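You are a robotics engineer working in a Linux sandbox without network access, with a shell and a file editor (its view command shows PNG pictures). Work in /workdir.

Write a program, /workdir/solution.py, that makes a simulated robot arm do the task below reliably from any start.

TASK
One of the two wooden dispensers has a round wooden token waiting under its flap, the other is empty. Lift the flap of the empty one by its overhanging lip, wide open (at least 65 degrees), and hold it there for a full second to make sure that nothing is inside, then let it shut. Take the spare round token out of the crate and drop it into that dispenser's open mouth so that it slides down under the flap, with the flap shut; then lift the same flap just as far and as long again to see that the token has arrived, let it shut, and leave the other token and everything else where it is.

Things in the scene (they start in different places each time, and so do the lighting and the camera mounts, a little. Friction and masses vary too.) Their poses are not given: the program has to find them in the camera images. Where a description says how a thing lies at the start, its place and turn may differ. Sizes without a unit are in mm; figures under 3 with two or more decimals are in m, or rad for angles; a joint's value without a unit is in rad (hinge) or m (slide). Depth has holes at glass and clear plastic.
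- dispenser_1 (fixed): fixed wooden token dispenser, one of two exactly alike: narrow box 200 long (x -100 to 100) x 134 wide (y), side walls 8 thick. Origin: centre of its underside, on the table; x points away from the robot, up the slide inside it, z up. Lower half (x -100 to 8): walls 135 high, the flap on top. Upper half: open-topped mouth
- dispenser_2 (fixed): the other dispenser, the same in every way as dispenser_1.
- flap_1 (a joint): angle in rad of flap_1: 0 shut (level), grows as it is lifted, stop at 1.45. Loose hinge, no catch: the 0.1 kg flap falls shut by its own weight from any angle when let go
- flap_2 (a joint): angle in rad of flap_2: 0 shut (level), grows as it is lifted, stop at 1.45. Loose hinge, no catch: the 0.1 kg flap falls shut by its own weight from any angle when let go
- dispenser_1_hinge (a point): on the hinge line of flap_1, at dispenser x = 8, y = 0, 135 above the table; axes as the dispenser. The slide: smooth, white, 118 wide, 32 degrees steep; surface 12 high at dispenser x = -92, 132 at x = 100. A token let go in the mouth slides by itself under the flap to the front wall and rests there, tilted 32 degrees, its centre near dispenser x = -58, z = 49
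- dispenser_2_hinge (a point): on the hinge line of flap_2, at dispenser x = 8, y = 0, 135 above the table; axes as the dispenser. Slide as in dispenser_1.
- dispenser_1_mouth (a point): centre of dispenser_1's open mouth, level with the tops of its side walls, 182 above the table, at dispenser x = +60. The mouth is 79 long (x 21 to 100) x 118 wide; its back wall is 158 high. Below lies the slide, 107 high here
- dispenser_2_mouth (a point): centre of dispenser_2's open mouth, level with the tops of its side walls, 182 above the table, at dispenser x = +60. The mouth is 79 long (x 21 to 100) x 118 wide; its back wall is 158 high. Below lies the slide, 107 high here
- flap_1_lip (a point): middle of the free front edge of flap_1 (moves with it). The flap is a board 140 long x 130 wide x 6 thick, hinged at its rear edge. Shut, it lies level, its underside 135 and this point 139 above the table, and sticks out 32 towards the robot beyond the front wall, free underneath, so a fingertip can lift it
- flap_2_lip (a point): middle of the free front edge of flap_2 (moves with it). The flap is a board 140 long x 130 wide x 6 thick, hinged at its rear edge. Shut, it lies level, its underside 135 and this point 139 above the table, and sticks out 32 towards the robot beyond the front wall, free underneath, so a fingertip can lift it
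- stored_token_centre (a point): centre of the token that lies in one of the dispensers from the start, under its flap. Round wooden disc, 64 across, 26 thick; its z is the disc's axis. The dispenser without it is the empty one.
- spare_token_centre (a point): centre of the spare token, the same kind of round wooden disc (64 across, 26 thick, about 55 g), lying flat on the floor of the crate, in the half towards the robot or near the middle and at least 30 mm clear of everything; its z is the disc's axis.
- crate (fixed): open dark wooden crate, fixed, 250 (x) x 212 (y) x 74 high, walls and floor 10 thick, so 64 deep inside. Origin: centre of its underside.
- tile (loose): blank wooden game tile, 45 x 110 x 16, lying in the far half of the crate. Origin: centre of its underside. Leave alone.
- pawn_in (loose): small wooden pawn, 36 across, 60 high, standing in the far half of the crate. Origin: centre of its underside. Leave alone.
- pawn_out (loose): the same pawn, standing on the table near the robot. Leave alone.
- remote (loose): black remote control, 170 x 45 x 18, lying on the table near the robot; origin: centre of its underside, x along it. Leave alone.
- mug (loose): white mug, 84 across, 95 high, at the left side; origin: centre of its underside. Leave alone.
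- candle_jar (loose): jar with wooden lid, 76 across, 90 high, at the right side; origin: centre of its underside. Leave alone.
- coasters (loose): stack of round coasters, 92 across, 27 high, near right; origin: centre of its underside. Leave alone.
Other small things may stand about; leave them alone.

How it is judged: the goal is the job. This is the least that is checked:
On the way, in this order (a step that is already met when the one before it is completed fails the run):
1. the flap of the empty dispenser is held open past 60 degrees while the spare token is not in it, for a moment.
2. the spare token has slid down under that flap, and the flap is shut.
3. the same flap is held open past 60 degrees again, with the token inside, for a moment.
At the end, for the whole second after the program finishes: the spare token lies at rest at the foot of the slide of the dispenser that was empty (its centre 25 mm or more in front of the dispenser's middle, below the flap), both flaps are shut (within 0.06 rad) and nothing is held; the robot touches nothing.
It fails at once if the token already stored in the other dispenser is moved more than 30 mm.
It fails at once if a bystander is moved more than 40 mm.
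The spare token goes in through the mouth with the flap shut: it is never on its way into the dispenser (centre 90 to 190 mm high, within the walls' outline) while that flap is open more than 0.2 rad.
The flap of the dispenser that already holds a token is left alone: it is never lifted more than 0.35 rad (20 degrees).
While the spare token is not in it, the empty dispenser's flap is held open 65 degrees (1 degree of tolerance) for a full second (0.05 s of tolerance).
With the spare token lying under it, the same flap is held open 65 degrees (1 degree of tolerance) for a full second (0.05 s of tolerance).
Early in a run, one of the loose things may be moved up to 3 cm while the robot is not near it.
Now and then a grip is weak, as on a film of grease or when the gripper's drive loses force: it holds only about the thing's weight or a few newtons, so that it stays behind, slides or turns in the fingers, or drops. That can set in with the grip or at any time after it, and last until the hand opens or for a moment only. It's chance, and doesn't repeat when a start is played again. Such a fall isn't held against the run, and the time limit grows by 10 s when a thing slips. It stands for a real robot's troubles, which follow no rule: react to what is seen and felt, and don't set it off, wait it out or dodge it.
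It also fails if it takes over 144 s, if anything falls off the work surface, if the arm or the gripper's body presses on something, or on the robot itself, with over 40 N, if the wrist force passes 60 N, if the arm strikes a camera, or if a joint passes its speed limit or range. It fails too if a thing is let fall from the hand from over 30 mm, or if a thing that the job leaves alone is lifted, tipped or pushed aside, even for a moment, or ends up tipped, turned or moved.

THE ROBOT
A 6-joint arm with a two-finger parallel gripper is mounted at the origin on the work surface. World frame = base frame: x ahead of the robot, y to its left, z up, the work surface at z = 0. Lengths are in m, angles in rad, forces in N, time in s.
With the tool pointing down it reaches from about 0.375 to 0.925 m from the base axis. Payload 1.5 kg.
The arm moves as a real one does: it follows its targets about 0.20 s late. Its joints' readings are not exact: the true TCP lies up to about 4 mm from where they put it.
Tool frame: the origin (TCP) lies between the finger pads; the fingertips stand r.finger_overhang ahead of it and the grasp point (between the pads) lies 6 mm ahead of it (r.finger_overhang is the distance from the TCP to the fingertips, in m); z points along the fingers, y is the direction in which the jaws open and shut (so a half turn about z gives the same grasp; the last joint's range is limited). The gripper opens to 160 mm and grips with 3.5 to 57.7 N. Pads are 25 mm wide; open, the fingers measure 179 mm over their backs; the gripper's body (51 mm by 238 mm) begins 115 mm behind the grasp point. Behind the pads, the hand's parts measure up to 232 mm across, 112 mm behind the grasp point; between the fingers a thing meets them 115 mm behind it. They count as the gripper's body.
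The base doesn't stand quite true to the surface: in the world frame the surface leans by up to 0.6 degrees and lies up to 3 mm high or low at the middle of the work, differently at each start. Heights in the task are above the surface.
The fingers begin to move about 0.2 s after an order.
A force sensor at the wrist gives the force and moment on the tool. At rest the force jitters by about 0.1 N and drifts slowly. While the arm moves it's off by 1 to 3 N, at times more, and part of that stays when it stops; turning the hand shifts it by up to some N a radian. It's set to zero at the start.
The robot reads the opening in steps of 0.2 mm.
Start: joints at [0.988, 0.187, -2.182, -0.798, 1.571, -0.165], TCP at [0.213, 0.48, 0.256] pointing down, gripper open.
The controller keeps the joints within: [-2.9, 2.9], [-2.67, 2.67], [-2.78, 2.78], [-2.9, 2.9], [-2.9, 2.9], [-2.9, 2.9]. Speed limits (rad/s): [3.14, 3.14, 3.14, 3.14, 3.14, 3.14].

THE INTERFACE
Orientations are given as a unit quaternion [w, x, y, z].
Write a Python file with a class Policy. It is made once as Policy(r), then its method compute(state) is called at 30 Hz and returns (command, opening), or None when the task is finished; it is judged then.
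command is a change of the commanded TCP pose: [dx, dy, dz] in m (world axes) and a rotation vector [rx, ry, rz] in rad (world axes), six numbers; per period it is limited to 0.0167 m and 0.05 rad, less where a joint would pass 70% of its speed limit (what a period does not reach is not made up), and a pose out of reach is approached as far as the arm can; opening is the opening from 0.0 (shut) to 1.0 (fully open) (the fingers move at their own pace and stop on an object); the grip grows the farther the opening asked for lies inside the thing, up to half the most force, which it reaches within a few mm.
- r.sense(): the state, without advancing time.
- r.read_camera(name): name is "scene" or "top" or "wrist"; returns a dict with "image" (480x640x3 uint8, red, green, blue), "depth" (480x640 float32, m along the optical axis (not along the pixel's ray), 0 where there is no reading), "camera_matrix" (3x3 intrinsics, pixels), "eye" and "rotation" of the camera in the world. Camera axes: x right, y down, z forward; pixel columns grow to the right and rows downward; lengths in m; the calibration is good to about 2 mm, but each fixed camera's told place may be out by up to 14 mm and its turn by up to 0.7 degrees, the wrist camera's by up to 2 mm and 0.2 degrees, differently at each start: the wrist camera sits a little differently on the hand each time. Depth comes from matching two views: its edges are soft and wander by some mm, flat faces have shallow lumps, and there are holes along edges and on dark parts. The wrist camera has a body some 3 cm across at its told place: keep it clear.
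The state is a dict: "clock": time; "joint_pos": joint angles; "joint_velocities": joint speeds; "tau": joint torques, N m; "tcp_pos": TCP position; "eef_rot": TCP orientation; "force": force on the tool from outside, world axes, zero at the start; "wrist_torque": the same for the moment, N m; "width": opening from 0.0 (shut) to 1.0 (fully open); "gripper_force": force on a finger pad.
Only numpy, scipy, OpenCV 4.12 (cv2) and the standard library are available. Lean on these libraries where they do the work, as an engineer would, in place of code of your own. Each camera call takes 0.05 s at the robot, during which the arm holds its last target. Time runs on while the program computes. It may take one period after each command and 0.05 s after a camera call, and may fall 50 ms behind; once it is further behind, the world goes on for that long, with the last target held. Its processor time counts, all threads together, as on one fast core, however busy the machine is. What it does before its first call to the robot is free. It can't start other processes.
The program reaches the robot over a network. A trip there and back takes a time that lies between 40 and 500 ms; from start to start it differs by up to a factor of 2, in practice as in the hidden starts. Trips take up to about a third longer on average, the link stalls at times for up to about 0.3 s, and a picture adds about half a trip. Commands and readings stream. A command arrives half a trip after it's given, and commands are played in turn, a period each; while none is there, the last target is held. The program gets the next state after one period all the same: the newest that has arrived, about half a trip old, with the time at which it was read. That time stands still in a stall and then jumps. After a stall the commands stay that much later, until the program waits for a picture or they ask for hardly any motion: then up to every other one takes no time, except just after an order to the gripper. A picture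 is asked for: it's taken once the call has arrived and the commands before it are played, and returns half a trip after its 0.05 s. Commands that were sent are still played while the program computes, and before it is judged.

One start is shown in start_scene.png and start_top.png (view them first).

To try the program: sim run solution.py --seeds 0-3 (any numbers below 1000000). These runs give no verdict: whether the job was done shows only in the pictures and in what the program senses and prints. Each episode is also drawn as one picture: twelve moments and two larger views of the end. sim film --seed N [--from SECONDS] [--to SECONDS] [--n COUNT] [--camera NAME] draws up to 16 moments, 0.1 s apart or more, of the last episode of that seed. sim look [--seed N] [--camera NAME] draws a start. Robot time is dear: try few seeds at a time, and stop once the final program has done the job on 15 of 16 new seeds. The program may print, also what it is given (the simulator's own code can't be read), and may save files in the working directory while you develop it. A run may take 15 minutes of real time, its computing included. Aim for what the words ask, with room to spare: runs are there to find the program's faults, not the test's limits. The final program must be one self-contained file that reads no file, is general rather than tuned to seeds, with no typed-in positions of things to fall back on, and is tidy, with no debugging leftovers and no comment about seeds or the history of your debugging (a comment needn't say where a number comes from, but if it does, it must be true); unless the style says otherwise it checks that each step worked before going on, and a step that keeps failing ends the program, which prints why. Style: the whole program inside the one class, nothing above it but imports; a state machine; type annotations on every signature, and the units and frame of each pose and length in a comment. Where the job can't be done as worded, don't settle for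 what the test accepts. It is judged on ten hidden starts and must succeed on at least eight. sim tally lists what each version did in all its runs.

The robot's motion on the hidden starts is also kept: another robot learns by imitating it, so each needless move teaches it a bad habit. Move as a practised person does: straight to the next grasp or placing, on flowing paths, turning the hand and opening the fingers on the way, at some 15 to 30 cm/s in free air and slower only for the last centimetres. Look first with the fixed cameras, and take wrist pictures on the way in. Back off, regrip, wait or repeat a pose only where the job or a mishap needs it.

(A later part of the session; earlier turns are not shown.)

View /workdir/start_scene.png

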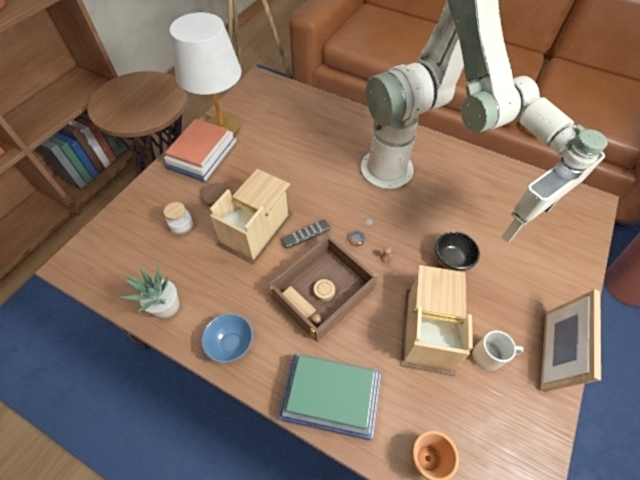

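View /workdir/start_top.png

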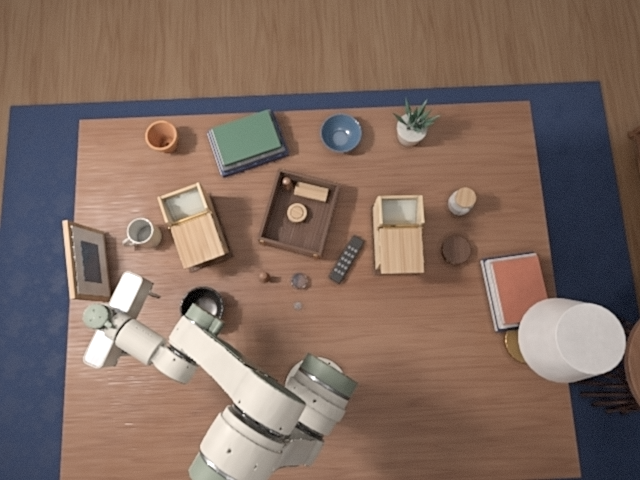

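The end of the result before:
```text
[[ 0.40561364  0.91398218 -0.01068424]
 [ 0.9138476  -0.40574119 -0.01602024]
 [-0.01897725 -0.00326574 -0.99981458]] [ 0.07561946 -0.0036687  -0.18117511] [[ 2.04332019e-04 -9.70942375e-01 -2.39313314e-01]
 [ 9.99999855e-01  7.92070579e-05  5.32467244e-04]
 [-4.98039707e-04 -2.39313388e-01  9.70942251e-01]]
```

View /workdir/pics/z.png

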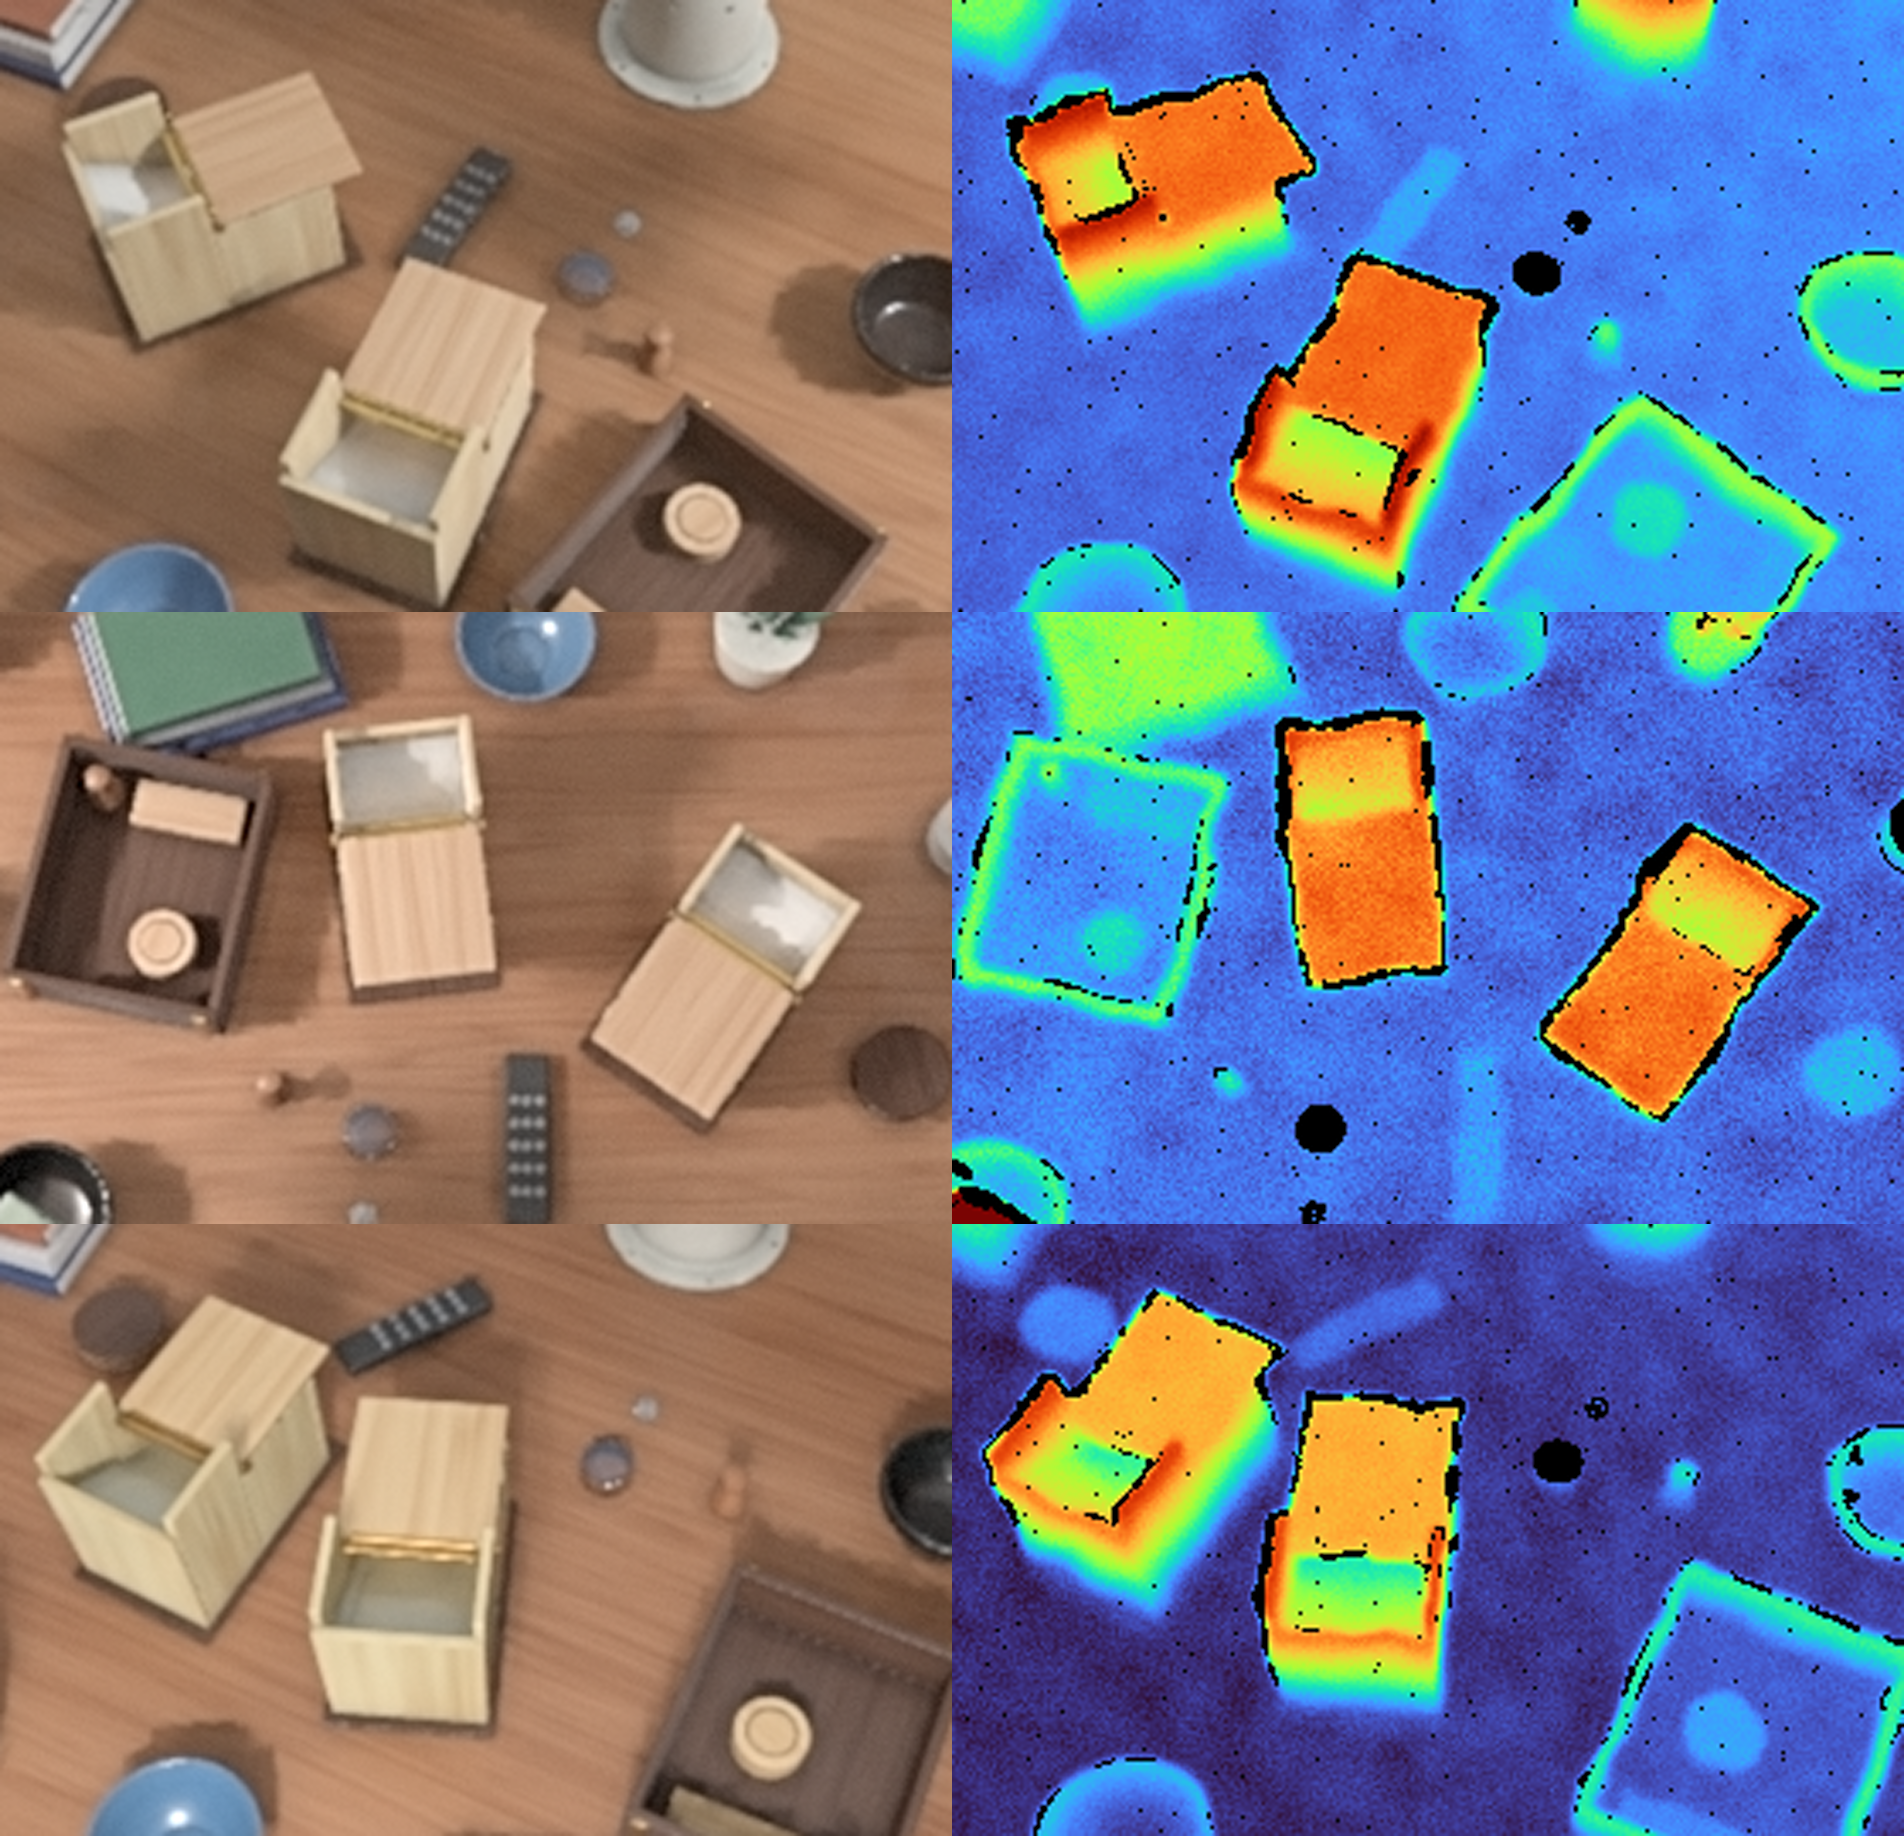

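```bash
cd /workdir; cat > per.py <<'E'
import pickle, numpy as np, cv2, time
from scipy.spatial.transform import Rotation as R
def cloud(c):
    K=c['camera_matrix'];z=c['depth'];v,u=np.mgrid[:480,:640]
    P=np.stack([(u-K[0,2])/K[0,0]*z,(v-K[1,2])/K[1,1]*z,z],-1)
    P=P@R.from_quat(c['rotation'],scalar_first=True).as_matrix().T+c['eye']
    P[z==0]=np.nan
    return P
def level(P):
    Q=P[::4,::4].reshape(-1,3); Q=Q[(Q[:,0]>.15)&(Q[:,0]<.95)&(abs(Q[:,1])<.6)&(abs(Q[:,2])<.05)]
    A=np.c_[Q[:,:2],np.ones(len(Q))]; c=np.array([0,0,np.median(Q[:,2])])
    for t in (.02,.01,.006,.005):
        k=abs(Q[:,2]-A@c)<t; c=np.linalg.lstsq(A[k],Q[k,2],rcond=None)[0]
    P=P.copy();P[...,2]-=P[...,0]*c[0]+P[...,1]*c[1]+c[2]
    return P,c
G=.004;X0,Y0=.2,-.7
def hmap(P):
    Q=P.reshape(-1,3);Q=Q[np.isfinite(Q[:,2])&(Q[:,2]<.25)]
    i=np.round((Q[:,0]-X0)/G).astype(int);j=np.round((Q[:,1]-Y0)/G).astype(int)
    k=(i>=0)&(i<210)&(j>=0)&(j<350);H=np.full((210,350),-1,np.float32);np.maximum.at(H,(i[k],j[k]),Q[k,2]);return H
def disp_h(x,y):
    h=np.zeros_like(x);w=(abs(y)<.067)
    h[w&(x>-.132)&(x<.012)]=.141
    m=w&(x>=.012)&(x<.1);h[m]=np.where(abs(y[m])>.059,.165,.107+(x[m]-.06)*.625)
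    return h,(abs(y)<.08)&(x>-.15)&(x<.115)
def crate_h(x,y):
    h=np.zeros_like(x);h[(abs(x)<.125)&(abs(y)<.106)]=.065;h[(abs(x)<.113)&(abs(y)<.094)]=.012
    return h,(abs(x)<.135)&(abs(y)<.116)
def find(H,f,n):
    V=(H>-.5).astype(np.float32);H0=H*V;g=np.arange(-45,46)*G;a,b=np.meshgrid(g,g,indexing='ij')
    yaws=np.radians(np.arange(-48,49,3));C=[]
    for w in yaws:
        h,m=f(a*np.cos(w)+b*np.sin(w),-a*np.sin(w)+b*np.cos(w));m=m.astype(np.float32);h=h.astype(np.float32)
        F=lambda I,k:cv2.filter2D(I,-1,k,borderType=cv2.BORDER_CONSTANT)
        N=F(V,m);C.append(np.where(N>.6*m.sum(),(F(H0*H0,m)-2*F(H0,h*m)+F(V,h*h*m))/np.maximum(N,1),1))
    C=np.array(C);out=[]
    for _ in range(n):
        k,i,j=np.unravel_index(C.argmin(),C.shape);out.append((X0+i*G,Y0+j*G,yaws[k],C[k,i,j]**.5));C[:,max(i-28,0):i+28,max(j-28,0):j+28]=1
    return np.array(out)
if __name__=='__main__':
  np.set_printoptions(precision=3,suppress=True)
  for i in range(8):
    d=pickle.load(open(f'data/start_{i}.pkl','rb'))
    for n in ('top','scene'):
        t=time.time();P,c=level(cloud(d[n]));H=hmap(P)
        a=find(H,disp_h,3);b=find(H,crate_h,2)
        print(i,n,c,time.time()-t,'\n  ',*a,'|',*b)
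E
python3 per.py
```

```text
0 top [-0.002  0.008  0.01 ] 0.7414186000823975 
   [0.616 0.    0.105 0.031] [ 0.488 -0.296 -0.628  0.031] [ 0.292 -0.64   0.     0.057] | [ 0.6    0.26  -0.262  0.021] [ 0.852 -0.612 -0.052  0.024]
0 scene [-0.009  0.014  0.016] 0.7068958282470703 
   [0.596 0.    0.105 0.04 ] [ 0.472 -0.296 -0.628  0.044] [ 0.816  0.188 -0.838  0.061] | [ 0.58   0.26  -0.209  0.02 ] [ 0.828 -0.612 -0.052  0.023]
1 top [0.008 0.007 0.012] 0.7066206932067871 
   [ 0.628 -0.028 -0.262  0.033] [ 0.528  0.184 -0.209  0.033] [ 0.304 -0.64   0.     0.058] | [ 0.592 -0.288  0.209  0.019] [ 0.292 -0.416  0.157  0.025]
1 scene [ 0.002  0.017 -0.004] 0.706676721572876 
   [ 0.512  0.196 -0.157  0.039] [ 0.612 -0.016 -0.157  0.04 ] [ 0.84   0.2   -0.838  0.062] | [ 0.572 -0.276  0.209  0.021] [ 0.296 -0.044 -0.052  0.022]
2 top [-0.01  -0.    -0.009] 0.6975278854370117 
   [ 0.564  0.084 -0.157  0.03 ] [ 0.612  0.272 -0.209  0.036] [ 0.736  0.252 -0.105  0.058] | [ 0.548 -0.192 -0.262  0.019] [ 0.308 -0.176 -0.157  0.023]
2 scene [-0.013 -0.001  0.014] 0.7056190967559814 
   [ 0.604  0.268 -0.157  0.036] [ 0.564  0.084 -0.157  0.042] [ 0.764  0.236 -0.209  0.063] | [ 0.548 -0.196 -0.262  0.022] [ 0.832 -0.608  0.     0.023]
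3 top [-0.011  0.009 -0.   ] 0.6945698261260986 
   [ 0.548 -0.02   0.314  0.036] [ 0.54  -0.256 -0.052  0.037] [ 0.276 -0.62   0.105  0.059] | [0.54  0.324 0.    0.019] [ 0.268 -0.032 -0.157  0.024]
3 scene [-0.007  0.005 -0.006] 0.698505163192749 
   [ 0.568 -0.048  0.367  0.037] [ 0.56  -0.276 -0.052  0.044] [ 0.84   0.188 -0.838  0.062] | [0.556 0.3   0.    0.019] [ 0.852 -0.612  0.052  0.023]
4 top [ 0.008 -0.005 -0.002] 0.7080411911010742 
   [ 0.58  -0.008 -0.157  0.028] [ 0.608 -0.224 -0.157  0.033] [ 0.848  0.18  -0.838  0.061] | [ 0.556  0.284 -0.105  0.018] [ 0.304 -0.216  0.052  0.023]
4 scene [ 0.012 -0.001 -0.012] 0.7332561016082764 
   [ 0.58   0.004 -0.209  0.042] [ 0.608 -0.212 -0.157  0.044] [ 0.836  0.188 -0.838  0.063] | [ 0.556  0.296 -0.052  0.019] [ 0.848 -0.612  0.052  0.022]
5 top [-0.002  0.009 -0.002] 0.7137985229492188 
   [ 0.556  0.084 -0.105  0.029] [0.492 0.324 0.157 0.031] [ 0.296 -0.644  0.     0.06 ] | [ 0.544 -0.3   -0.052  0.019] [ 0.308 -0.244 -0.052  0.024]
5 scene [-0.006  0.003  0.01 ] 0.7300548553466797 
   [0.496 0.316 0.209 0.037] [ 0.564  0.076 -0.105  0.039] [ 0.836  0.18  -0.838  0.063] | [ 0.552 -0.304 -0.052  0.021] [ 0.852 -0.612 -0.052  0.022]
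6 top [ 0.014  0.007 -0.003] 0.7261507511138916 
   [0.608 0.048 0.157 0.035] [ 0.572 -0.352 -0.052  0.039] [ 0.308 -0.644  0.157  0.06 ] | [ 0.592  0.288 -0.105  0.019] [ 0.252 -0.18  -0.733  0.024]
6 scene [-0.002  0.012  0.006] 0.7327170372009277 
   [0.596 0.056 0.157 0.037] [ 0.552 -0.344 -0.052  0.044] [ 0.82   0.192 -0.838  0.062] | [ 0.58   0.292 -0.105  0.018] [ 0.296 -0.068  0.157  0.023]
7 top [-0.004 -0.005  0.007] 0.724376916885376 
   [ 0.556  0.248 -0.052  0.032] [ 0.528 -0.324 -0.209  0.034] [ 0.3   -0.648  0.209  0.058] | [ 0.536 -0.056 -0.052  0.018] [ 0.292 -0.088 -0.052  0.024]
7 scene [-0.003  0.003  0.007] 0.7285833358764648 
   [ 0.568  0.252 -0.052  0.033] [ 0.536 -0.316 -0.262  0.045] [ 0.844  0.192 -0.838  0.062] | [ 0.544 -0.052 -0.052  0.02 ] [ 0.86  -0.612  0.052  0.022]
```

```bash
cd /workdir; cat > ex1.py <<'E'
import numpy as np, pickle
from scipy.spatial.transform import Rotation as R
def tool(yaw,tilt,roll=0): return R.from_euler('z',yaw)*R.from_euler('y',-tilt)*R.from_euler('x',np.pi+roll)
class Policy:
    def __init__(s, r):
        s.r=r; s.st=r.sense(); s.p=s.st['tcp_pos'].copy(); s.R=R.from_quat(s.st['eef_rot'],scalar_first=True)
        s.log=[];s.pics=[];s.g=s.run();s.o=1.
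    def move(s,p,Rg,T):
        p0=s.p.copy();R0=s.R;w=(Rg*R0.inv()).as_rotvec();n=int(T*30);u0=0
        for i in range(1,n+1):
            t=i/n;u=t*t*(3-2*t);d=np.r_[(p-p0)*(u-u0),w*(u-u0)];u0=u
            s.p=s.p+d[:3];s.R=R.from_rotvec(d[3:])*s.R;yield d
    def wait(s,T):
        for i in range(int(T*30)): yield np.zeros(6)
    def pic(s,n='wrist'):
        c=s.r.read_camera(n);c['st']=s.r.sense();s.pics.append(c)
        print(s.st['clock'],c['st']['clock'],s.p,(s.st['tcp_pos']-s.p)*1000,np.degrees((R.from_quat(s.st['eef_rot'],scalar_first=True)*s.R.inv()).as_rotvec()),s.st['joint_pos'],s.st['force'])
    def run(s):
        np.set_printoptions(precision=3,suppress=True,linewidth=200)
        o=np.array([.606,0,0]);w=.105;D=lambda x,y,z:o+R.from_euler('z',w).apply([x,y,z])
        d=np.radians
        for p,Rg,T,op in [(D(-.03,0,.31),tool(w,0),2.6,1),(D(.11,0,.24),tool(w,d(-15)),1.5,1),(D(.10,0,.23),tool(w,d(-25)),1.,1),(D(-.05,0,.28),tool(w+.5,d(10),.3),1.6,.5),(D(-.13,0,.25),tool(w,d(25)),1.4,0)]:
            s.o=op
            yield from s.move(p,Rg,T); yield from s.wait(.8); s.pic()
        s.pic('scene')
        pickle.dump((s.log,s.pics),open('/workdir/data/ex1.pkl','wb'))
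    def compute(s,st):
        s.st=st;s.log.append((st,s.p.copy(),s.R.as_quat(scalar_first=True)))
        d=next(s.g,None)
        return None if d is None else (d,s.o)
E
sim run ex1.py --seeds 0 --film; python3 -c "
import pickle,cv2,numpy as np
l,p=pickle.load(open('data/ex1.pkl','rb'));i=[c['image'][...,::-1] for c in p]
cv2.imwrite('pics/z.png',np.vstack([np.hstack(i[:3]),np.hstack(i[3:])]))"
```

View /workdir/pics/z.png

```text
seed 0: ran (18.5 s)
  peaks (forces smoothed over 0.04 s; joint_speed as a share of its limit): {'wrist_N': 1.32, 'joint_speed': 0.47}
  printed:
    3.1083 4.025 [ 0.576 -0.003  0.31 ] [1.879 6.778 6.923] [-0.065 -1.063  0.22 ] [-0.144  0.191 -1.953 -0.592  1.572 -0.253] [ 4.62  -3.03  -0.243]
    6.325 7.15 [0.715 0.012 0.24 ] [1.966 4.651 4.823] [-0.02  -0.977  0.02 ] [-0.081  0.678 -1.268 -0.135  1.524 -0.18 ] [ 3.181 -3.885 -1.048]
    8.9417 9.7833 [0.705 0.01  0.23 ] [3.545 5.054 7.304] [-0.034 -1.242  0.08 ] [-0.073  0.779 -1.044  0.157  1.496 -0.163] [ 3.167 -3.74  -2.381]
    12.1417 12.9833 [ 0.556 -0.005  0.28 ] [4.622 5.058 9.095] [ 0.066 -0.825 -0.547] [-0.306  0.21  -1.978 -0.495  1.895 -0.95 ] [ 2.57  -1.589  0.937]
    15.2167 16.125 [ 0.477 -0.014  0.25 ] [5.613 3.99  8.904] [ 0.01  -1.192  0.091] [-0.293  0.33  -2.706 -1.891  1.742 -0.363] [ 3.684 -3.608  2.167]
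    15.2167 16.9417 [ 0.477 -0.014  0.25 ] [5.613 3.99  8.904] [ 0.01  -1.192  0.091] [-0.293  0.33  -2.706 -1.891  1.742 -0.363] [ 3.684 -3.608  2.167]
seed 0 drawn, picture: /workdir/pics/film_9_0.png
1 run
```

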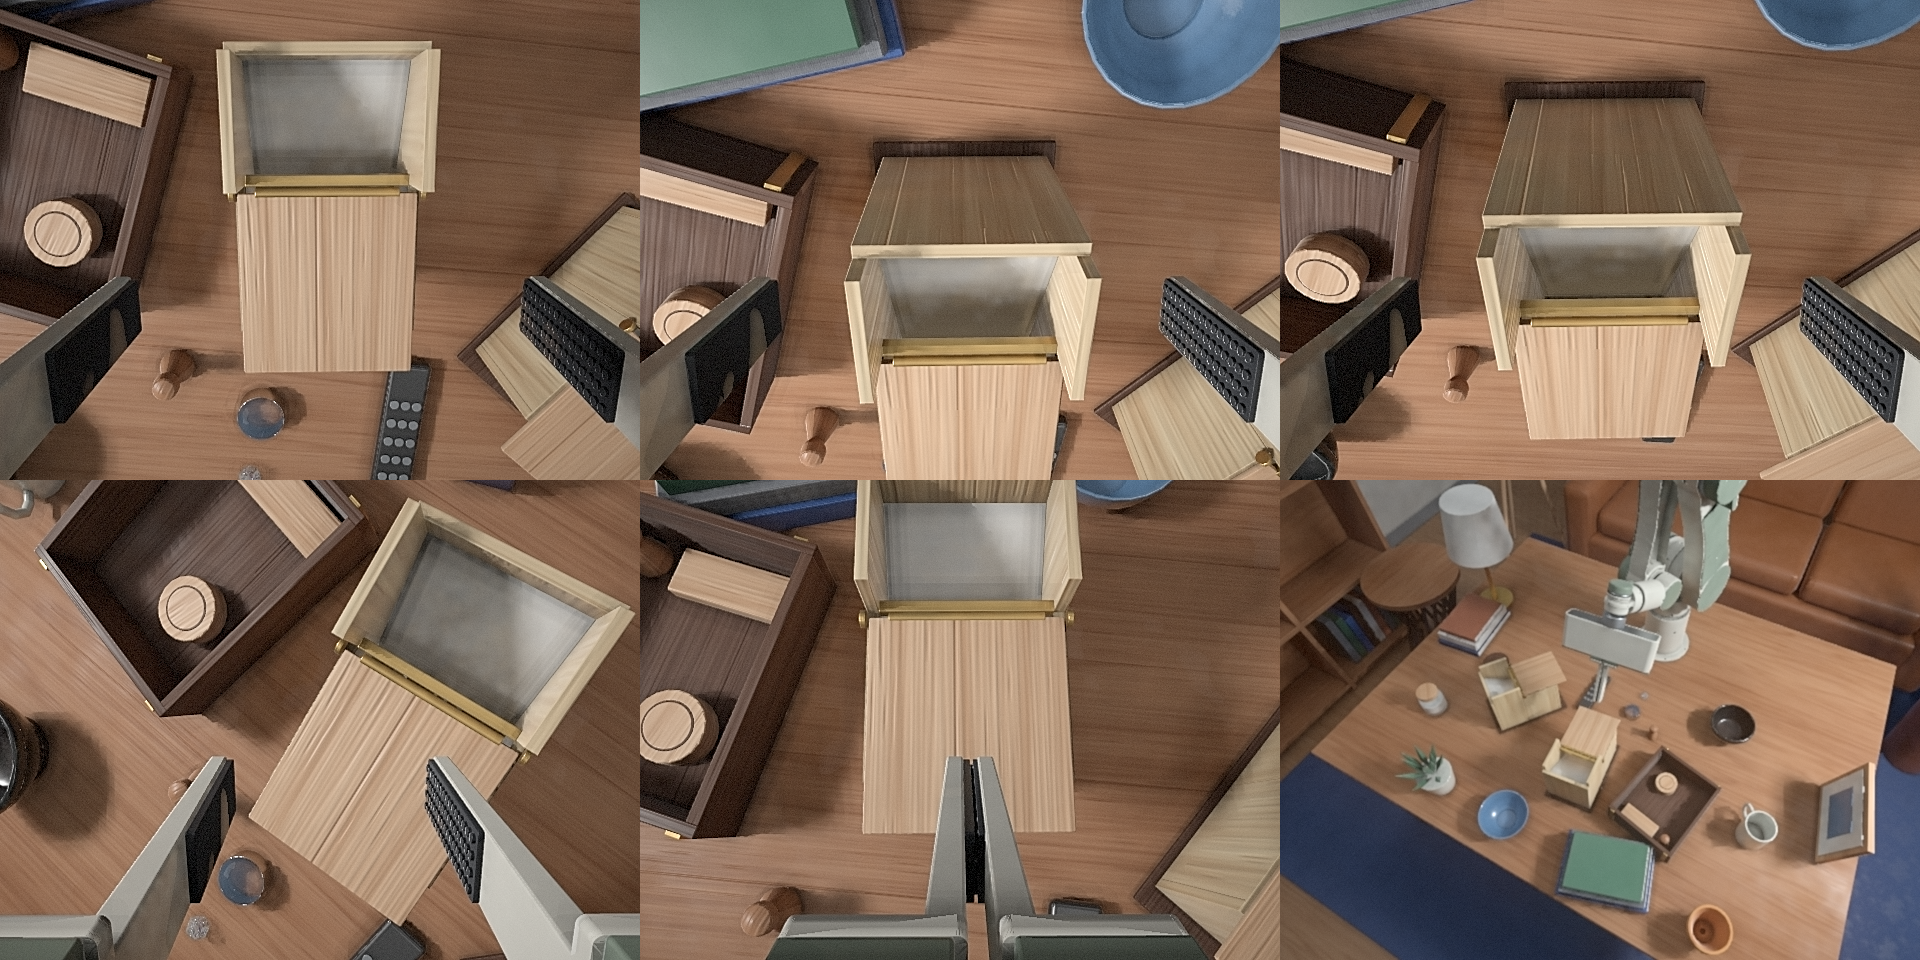

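```bash
cd /workdir; cat > kin.py <<'E'
import pickle,numpy as np
from scipy.spatial.transform import Rotation as R
from scipy.optimize import least_squares
np.set_printoptions(precision=4,suppress=True,linewidth=200)
l,p=pickle.load(open('data/ex1.pkl','rb'))
Q=np.array([s['joint_pos'] for s,_,_ in l]);P=np.array([s['tcp_pos'] for s,_,_ in l]);O=R.from_quat([s['eef_rot'] for s,_,_ in l],scalar_first=True)
def fk(x,Q):
    ax=x[:18].reshape(6,3);ax=ax/np.linalg.norm(ax,axis=1)[:,None];pt=x[18:36].reshape(6,3)
    p=np.tile(x[36:39],(len(Q),1));r=R.from_rotvec(np.tile(x[39:42],(len(Q),1)))
    for i in range(5,-1,-1):
        e=R.from_rotvec(Q[:,i:i+1]*ax[i]);p=e.apply(p-pt[i])+pt[i];r=e*r
    return p,r
def res(x):
    p,r=fk(x,Q[::3]);return np.r_[(p-P[::3]).ravel(),(r*O[::3].inv()).as_rotvec().ravel()*.3,1e-5*x[18:36]]
rng=np.random.default_rng(0);best=None
for k in range(8):
    x=np.r_[[0,0,1,0,1,0,0,-1,0,0,-1,0],rng.normal(size=6),[0,0,0,0,0,.2,0,0,.6,0,0,1,0,0,1,0,0,1.1],0,0,1.3,rng.normal(size=3)]
    s=least_squares(res,x,max_nfev=60)
    if best is None or s.cost<best.cost:best=s
x=best.x;ax=x[:18].reshape(6,3);print(best.cost,np.abs(best.fun).max());print(ax/np.linalg.norm(ax,axis=1)[:,None]);print(x[18:36].reshape(6,3));print(x[36:39],R.from_rotvec(x[39:]).as_matrix())
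for s,c,q in l[:130:3]: print(round(s['clock'],3),c,s['tcp_pos'],s['joint_pos'],s['force'],round(s['width'],3))
E
python3 kin.py
```

View /workdir/pics/film_9_0.png

```text
1.7941569952192033e-10 1.3004399905348161e-05
[[-0.  0.  1.]
 [-0.  1.  0.]
 [-0. -1. -0.]
 [ 0.  1.  0.]
 [ 0. -0.  1.]
 [-0. -1. -0.]]
[[ 0.     -0.      0.    ]
 [ 0.      0.      0.3396]
 [ 0.      0.      0.76  ]
 [-0.     -0.      1.094 ]
 [-0.      0.0863  0.    ]
 [-0.     -0.      1.3004]]
[-0.     -0.1718  1.3004] [[ 0. -1. -0.]
 [-0.  0. -1.]
 [ 1.  0. -0.]]
0.0 [0.2097 0.4749 0.248 ] [0.2097 0.4749 0.248 ] [ 0.9878  0.1925 -2.1894 -0.7918  1.5709 -0.1653] [0. 0. 0.] 1.0
0.0 [0.2113 0.4728 0.2483] [0.2097 0.4749 0.248 ] [ 0.9878  0.1925 -2.1894 -0.7918  1.5709 -0.1653] [0. 0. 0.] 1.0
0.0 [0.2159 0.4668 0.2491] [0.2097 0.4749 0.248 ] [ 0.9878  0.1925 -2.1894 -0.7918  1.5709 -0.1653] [0. 0. 0.] 1.0
0.017 [0.2232 0.4572 0.2503] [0.2097 0.4748 0.248 ] [ 0.9878  0.1925 -2.1895 -0.7918  1.5709 -0.1652] [ 0.1496 -0.0219  0.0777] 1.0
0.15 [0.2331 0.4444 0.252 ] [0.2097 0.4748 0.248 ] [ 0.9878  0.1925 -2.1896 -0.7918  1.5709 -0.1652] [-0.0081  0.0724 -0.1027] 1.0
0.242 [0.2452 0.4286 0.254 ] [0.2096 0.4747 0.2479] [ 0.9878  0.1926 -2.1897 -0.7917  1.5709 -0.1652] [-0.3152 -0.2008 -0.4342] 1.0
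0.333 [0.2593 0.4102 0.2564] [0.2096 0.4748 0.2479] [ 0.9878  0.1925 -2.1896 -0.7918  1.5709 -0.1652] [-0.3545 -0.1143 -0.1732] 1.0
0.417 [0.2751 0.3896 0.2591] [0.2096 0.4747 0.2479] [ 0.9878  0.1925 -2.1897 -0.7917  1.5709 -0.1652] [-0.57   -0.3268 -0.4165] 1.0
0.517 [0.2924 0.3669 0.262 ] [0.2111 0.4743 0.2493] [ 0.9848  0.1896 -2.19   -0.7921  1.5712 -0.1652] [-0.6297  0.3166 -1.5186] 1.0
0.625 [0.311  0.3427 0.2652] [0.2166 0.4718 0.2535] [ 0.9731  0.1797 -2.1935 -0.7953  1.5712 -0.1659] [-1.2937  1.1057 -0.4588] 1.0
0.742 [0.3306 0.3171 0.2685] [0.2244 0.4629 0.2561] [ 0.9506  0.1642 -2.2057 -0.7955  1.5709 -0.1675] [-2.3968 -0.0657 -0.4601] 1.0
0.825 [0.351  0.2906 0.2719] [0.2321 0.4538 0.258 ] [ 0.928   0.1501 -2.2176 -0.7955  1.5705 -0.1694] [-1.5055 -0.0275 -0.0182] 1.0
0.95 [0.3718 0.2634 0.2755] [0.2466 0.4363 0.2613] [ 0.8835  0.1247 -2.2386 -0.7946  1.5702 -0.174 ] [-0.8005 -0.7815 -1.1559] 1.0
1.033 [0.3929 0.2359 0.279 ] [0.2577 0.4219 0.2631] [ 0.8473  0.1057 -2.2539 -0.7913  1.5699 -0.1787] [0.5484 1.3277 0.9415] 1.0
1.117 [0.414  0.2083 0.2826] [0.2702 0.4058 0.2653] [ 0.806   0.0856 -2.2688 -0.787   1.5697 -0.1847] [-0.6778  1.1404 -0.1956] 1.0
1.2 [0.4349 0.1811 0.2861] [0.2838 0.3882 0.2677] [ 0.7598  0.0653 -2.2825 -0.7814  1.5694 -0.1922] [ 2.0292  1.5658 -0.8642] 1.0
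1.342 [0.4552 0.1546 0.2896] [0.3091 0.3555 0.2721] [ 0.6718  0.0328 -2.3011 -0.7692  1.5691 -0.2083] [-0.0401  0.8698 -2.5557] 1.0
1.45 [0.4748 0.129  0.2929] [0.3299 0.3285 0.2757] [ 0.5979  0.0116 -2.3095 -0.7579  1.5689 -0.2227] [ 1.1797 -2.3406 -0.3672] 1.0
1.525 [0.4934 0.1048 0.296 ] [0.3448 0.3091 0.2783] [ 0.5444 -0.0001 -2.3117 -0.7494  1.5689 -0.2334] [0.5079 0.7554 0.3283] 1.0
1.608 [0.5108 0.0821 0.2989] [0.3616 0.2868 0.2809] [ 0.4835 -0.0097 -2.3112 -0.74    1.5688 -0.2454] [2.0125 1.8059 1.6172] 1.0
1.733 [0.5266 0.0615 0.3016] [0.3869 0.2526 0.2846] [ 0.3916 -0.0161 -2.3025 -0.7246  1.5688 -0.2625] [ 3.701   0.3809 -0.1607] 1.0
1.808 [0.5407 0.0431 0.304 ] [0.4027 0.2321 0.2875] [ 0.3373 -0.0157 -2.2919 -0.7159  1.5688 -0.2716] [ 1.7171 -0.1329 -1.8233] 1.0
1.95 [0.5528 0.0273 0.3061] [0.4322 0.1937 0.293 ] [ 0.2391 -0.0058 -2.2629 -0.6996  1.5687 -0.2851] [ 5.1505 -1.7946 -1.1161] 1.0
2.008 [0.5627 0.0145 0.3077] [0.4441 0.178  0.295 ] [ 0.201   0.002  -2.248  -0.6928  1.5688 -0.2889] [ 4.0357 -2.7589  0.0227] 1.0
2.108 [0.57   0.0049 0.309 ] [0.4639 0.1519 0.2982] [ 0.1396  0.019  -2.2187 -0.6812  1.5691 -0.2929] [ 3.1621 -1.5898  0.4674] 1.0
2.233 [ 0.5746 -0.0011  0.3097] [0.4875 0.1208 0.3021] [ 0.0707  0.045  -2.1772 -0.6666  1.5695 -0.2938] [ 3.2981 -1.544   0.5859] 1.0
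2.35 [ 0.5762 -0.0031  0.31  ] [0.508  0.0937 0.3054] [ 0.0149  0.0723 -2.1355 -0.6527  1.5699 -0.2909] [ 3.7812 -2.4483 -0.8313] 1.0
2.442 [ 0.5762 -0.0031  0.31  ] [0.5227 0.0742 0.3078] [-0.023   0.0943 -2.1022 -0.6418  1.5701 -0.2863] [ 3.8148 -1.5027 -1.7042] 1.0
2.508 [ 0.5762 -0.0031  0.31  ] [0.5321 0.0616 0.3093] [-0.0462  0.1091 -2.08   -0.6351  1.5697 -0.2828] [ 3.244  -5.1952 -1.1776] 1.0
2.65 [ 0.5762 -0.0031  0.31  ] [0.548  0.041  0.3117] [-0.0832  0.1364 -2.0383 -0.6203  1.571  -0.274 ] [ 4.2128 -3.4456 -0.0285] 1.0
2.733 [ 0.5762 -0.0031  0.31  ] [0.5574 0.0298 0.3136] [-0.1022  0.1525 -2.013  -0.6125  1.5715 -0.2683] [ 5.0804 -2.3663 -1.8287] 1.0
2.85 [ 0.5762 -0.0031  0.31  ] [0.5679 0.0167 0.3152] [-0.1236  0.1718 -1.9835 -0.6026  1.5717 -0.2612] [ 4.6411 -4.7753  0.6515] 1.0
2.917 [ 0.5762 -0.0031  0.31  ] [0.5722 0.0111 0.3158] [-0.1326  0.18   -1.9708 -0.5982  1.5719 -0.2579] [ 5.3985 -3.8453 -0.3814] 1.0
3.008 [ 0.5762 -0.0031  0.31  ] [0.5762 0.0059 0.3165] [-0.1406  0.1875 -1.9591 -0.5942  1.572  -0.2548] [ 3.2543 -4.9576  0.0621] 1.0
3.108 [ 0.5762 -0.0031  0.31  ] [0.578  0.0036 0.3169] [-0.1443  0.1909 -1.9534 -0.592   1.5724 -0.2531] [ 4.6199 -3.0297 -0.2427] 1.0
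4.133 [ 0.5779 -0.003   0.3091] [0.5795 0.0019 0.3174] [-0.1471  0.193  -1.9492 -0.5906  1.5725 -0.252 ] [ 3.7735 -3.6002 -0.0358] 1.0
4.192 [ 0.5829 -0.0024  0.3066] [0.5795 0.0019 0.3175] [-0.1471  0.1931 -1.9491 -0.5906  1.5725 -0.252 ] [ 3.5508 -3.4592 -0.1999] 1.0
4.333 [ 0.5906 -0.0016  0.3027] [0.5794 0.0019 0.3174] [-0.1471  0.1931 -1.9492 -0.5906  1.5725 -0.252 ] [ 3.6634 -3.4021 -0.1775] 1.0
4.425 [ 0.6006 -0.0006  0.2977] [0.5795 0.0019 0.3175] [-0.1471  0.193  -1.9492 -0.5906  1.5725 -0.252 ] [ 3.6824 -3.3643 -0.1393] 1.0
4.5 [0.6123 0.0007 0.2919] [0.5795 0.0019 0.3174] [-0.1471  0.193  -1.9492 -0.5906  1.5725 -0.252 ] [ 3.8094 -3.3879 -0.1369] 1.0
4.625 [0.6252 0.002  0.2854] [0.5795 0.0019 0.3175] [-0.1471  0.193  -1.9491 -0.5906  1.5725 -0.252 ] [ 3.5868 -3.4873 -0.2382] 1.0
4.733 [0.6388 0.0035 0.2785] [0.5797 0.0019 0.3174] [-0.147   0.1936 -1.9483 -0.5901  1.5725 -0.2519] [ 3.8238 -3.5221  0.0858] 1.0
4.808 [0.6527 0.0049 0.2715] [0.5802 0.0016 0.3172] [-0.147   0.1955 -1.946  -0.5884  1.572  -0.2514] [ 3.1627 -3.8515 -0.2318] 1.0
4.925 [0.6664 0.0064 0.2646] [0.5835 0.0013 0.3157] [-0.146   0.2064 -1.9328 -0.5802  1.5701 -0.2492] [ 3.52   -3.6013  0.5066] 1.0
```

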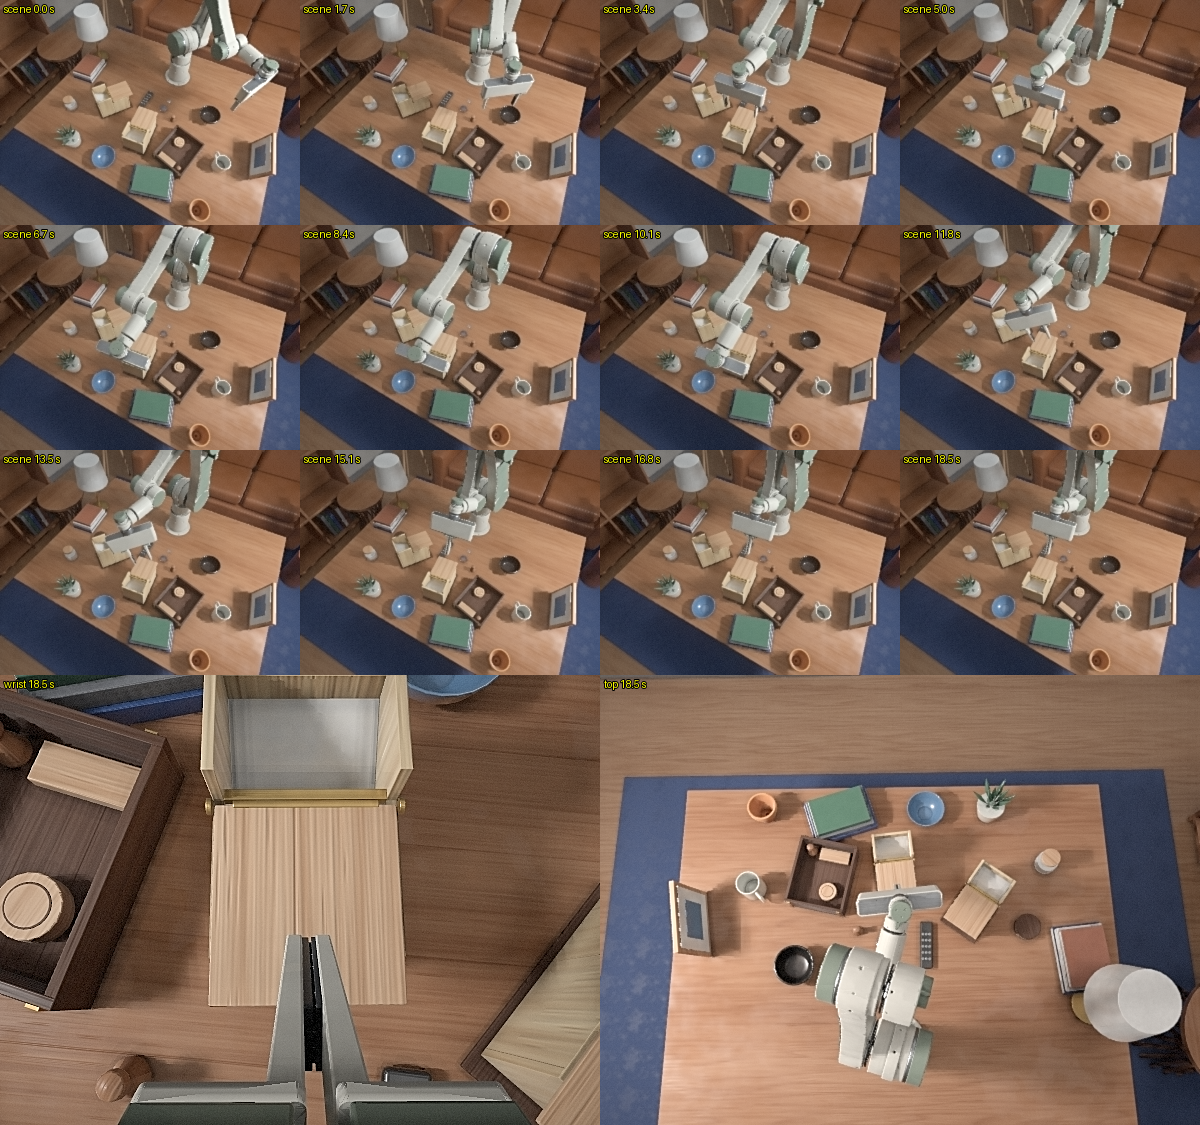

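```bash
cd /workdir; cat > v3.py <<'E'
from per import *
from scipy.optimize import least_squares
np.set_printoptions(precision=4,suppress=True,linewidth=200)
l,pics=pickle.load(open('data/ex1.pkl','rb'))
c32,s32=np.cos(np.radians(32)),np.sin(np.radians(32))
B=np.array([[-.132,.008,-.065,.065,.135,.141],[-.1,.1,.059,.067,0,.135],[-.1,.1,-.067,-.059,0,.135],[.021,.1,.059,.067,0,.182],[.021,.1,-.067,-.059,0,.182],[.1,.108,-.067,.067,0,.158],[-.1,-.092,-.067,.067,0,.135]])
def sdf(p):
    q=abs(p[:,None]-(B[:,::2]+B[:,1::2])/2)-(B[:,1::2]-B[:,::2])/2
    d=np.linalg.norm(np.maximum(q,0),axis=2)+np.minimum(q.max(2),0)
    sl=np.max([(p[:,2]-.107)*c32-(p[:,0]-.06)*s32,abs(p[:,1])-.06,abs(p[:,0])-.1],0)
    return np.minimum(d.min(1),sl)
loc=lambda P,x:R.from_euler('zyx',[x[3],*x[4:]]).inv().apply(P-x[:3])
rows=[]
for c in pics[:5]:
    P=cloud(c);Q=P[::5,::5].reshape(-1,3);Q=Q[np.isfinite(Q[:,0])]
    x=np.array([.606,0,0,.105,0,0])
    for sc in (.02,.006,.003):
        p=loc(Q,x);k=(abs(sdf(p))<sc*1.5)&(p[:,2]>.04)
        x=least_squares(lambda x:sdf(loc(Q[k],x)),x,loss='soft_l1',f_scale=sc/3).x
    T=Q[abs(Q[:,2])<.008];print(x,k.sum(),np.linalg.lstsq(np.c_[T[:,:2]-x[:2],np.ones(len(T))],T[:,2],rcond=None)[0])
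    p=loc(np.nan_to_num(P.reshape(-1,3)),x);e=sdf(p).reshape(480,640)
    im=cv2.applyColorMap(np.clip(e/.005*128+128,0,255).astype(np.uint8),cv2.COLORMAP_JET);im[c['depth']==0]=0
    s=np.zeros((480,640,3),np.uint8);k=(abs(p[:,1])<.04)&(abs(p[:,0])<.155)&(p[:,2]<.23)&(p[:,2]>0)
    for g in range(-140,150,20): cv2.line(s,(320+g*2,0),(320+g*2,479),(60,60,60))
    for g in range(0,240,20): cv2.line(s,(0,479-2*g),(639,479-2*g),(60,60,60))
    s[(479-p[k,2]*2000).astype(int),(320+p[k,0]*2000).astype(int)]=255
    rows.append(np.vstack([im,s]))
    st=c['st'];Rt=R.from_quat(st['eef_rot'],scalar_first=True);print('   cam',Rt.inv().apply(c['eye']-st['tcp_pos']))
cv2.imwrite('pics/z.png',np.hstack([rows[0],rows[2],rows[4]]))
prev=0
for s,c,q in l:
    if s['clock']-prev>.5: print(s['clock'],(s['tcp_pos']-c)*1000)
    prev=s['clock']
c=pics[4];st=c['st'];Rt=R.from_quat(st['eef_rot'],scalar_first=True);p=Rt.inv().apply(np.nan_to_num(cloud(c).reshape(-1,3))-st['tcp_pos'])
for z in np.arange(.015,-.12,-.01):
    k=(abs(p[:,2]-z)<.002)&(abs(p[:,0])<.05)&(abs(p[:,1])<.1)
    if k.sum(): print(round(z,3),k.sum(),np.percentile(p[k,0],[10,50,90]),np.percentile(p[k,1],[1,99]))
E
python3 v3.py
```

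View /workdir/pics/z.png

```text
[0.5972 0.0035 0.0028 0.1162 0.0014 0.0135] 2376 [-0.0003  0.0125  0.0026]
   cam [ 0.0756 -0.0038 -0.1814]
[ 0.6066  0.0031  0.0054  0.114  -0.0174  0.0151] 2440 [0.0003 0.014  0.0034]
   cam [ 0.0757 -0.0036 -0.1811]
[ 0.6059  0.0034  0.0049  0.108  -0.0069  0.0143] 2592 [-0.      0.0149  0.0036]
   cam [ 0.0756 -0.0037 -0.1814]
[ 0.5984  0.0033  0.0032  0.1117 -0.0007  0.0129] 2932 [0.0028 0.0124 0.0029]
   cam [ 0.0757 -0.0037 -0.1814]
[0.597  0.0035 0.0037 0.1138 0.001  0.0092] 2623 [-0.0002  0.0078  0.0034]
   cam [ 0.0758 -0.0036 -0.1815]
4.0667 [3.1023 5.0038 7.5419]
7.1667 [3.3134 4.9855 7.4735]
9.825 [3.4977 4.9862 7.4019]
13.05 [3.4655 4.9658 7.6263]
0.015 55 [-0.002   0.01    0.0111] [-0.0114  0.0201]
0.005 177 [0.01   0.0112 0.0118] [-0.0099  0.0161]
-0.005 218 [0.0085 0.0109 0.0114] [-0.0108  0.0157]
-0.015 234 [0.0091 0.0108 0.0114] [-0.0103  0.0138]
-0.025 291 [0.0087 0.0108 0.0113] [-0.0114  0.0129]
-0.035 302 [0.0093 0.0111 0.0117] [-0.0099  0.0159]
-0.045 414 [0.0097 0.0113 0.0119] [-0.0107  0.012 ]
-0.055 547 [-0.0009  0.0111  0.0117] [-0.0101  0.0125]
-0.065 578 [-0.0005  0.0111  0.0117] [-0.0117  0.033 ]
-0.075 735 [0.0019 0.0111 0.0118] [-0.0258  0.0397]
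-0.085 941 [0.0074 0.0112 0.0118] [-0.0314  0.038 ]
-0.095 341 [0.0076 0.0143 0.0156] [-0.0382  0.0444]
-0.105 5433 [0.0185 0.0192 0.0198] [-0.0338  0.0347]
-0.115 281 [0.0194 0.0198 0.0203] [-0.0335  0.035 ]
```

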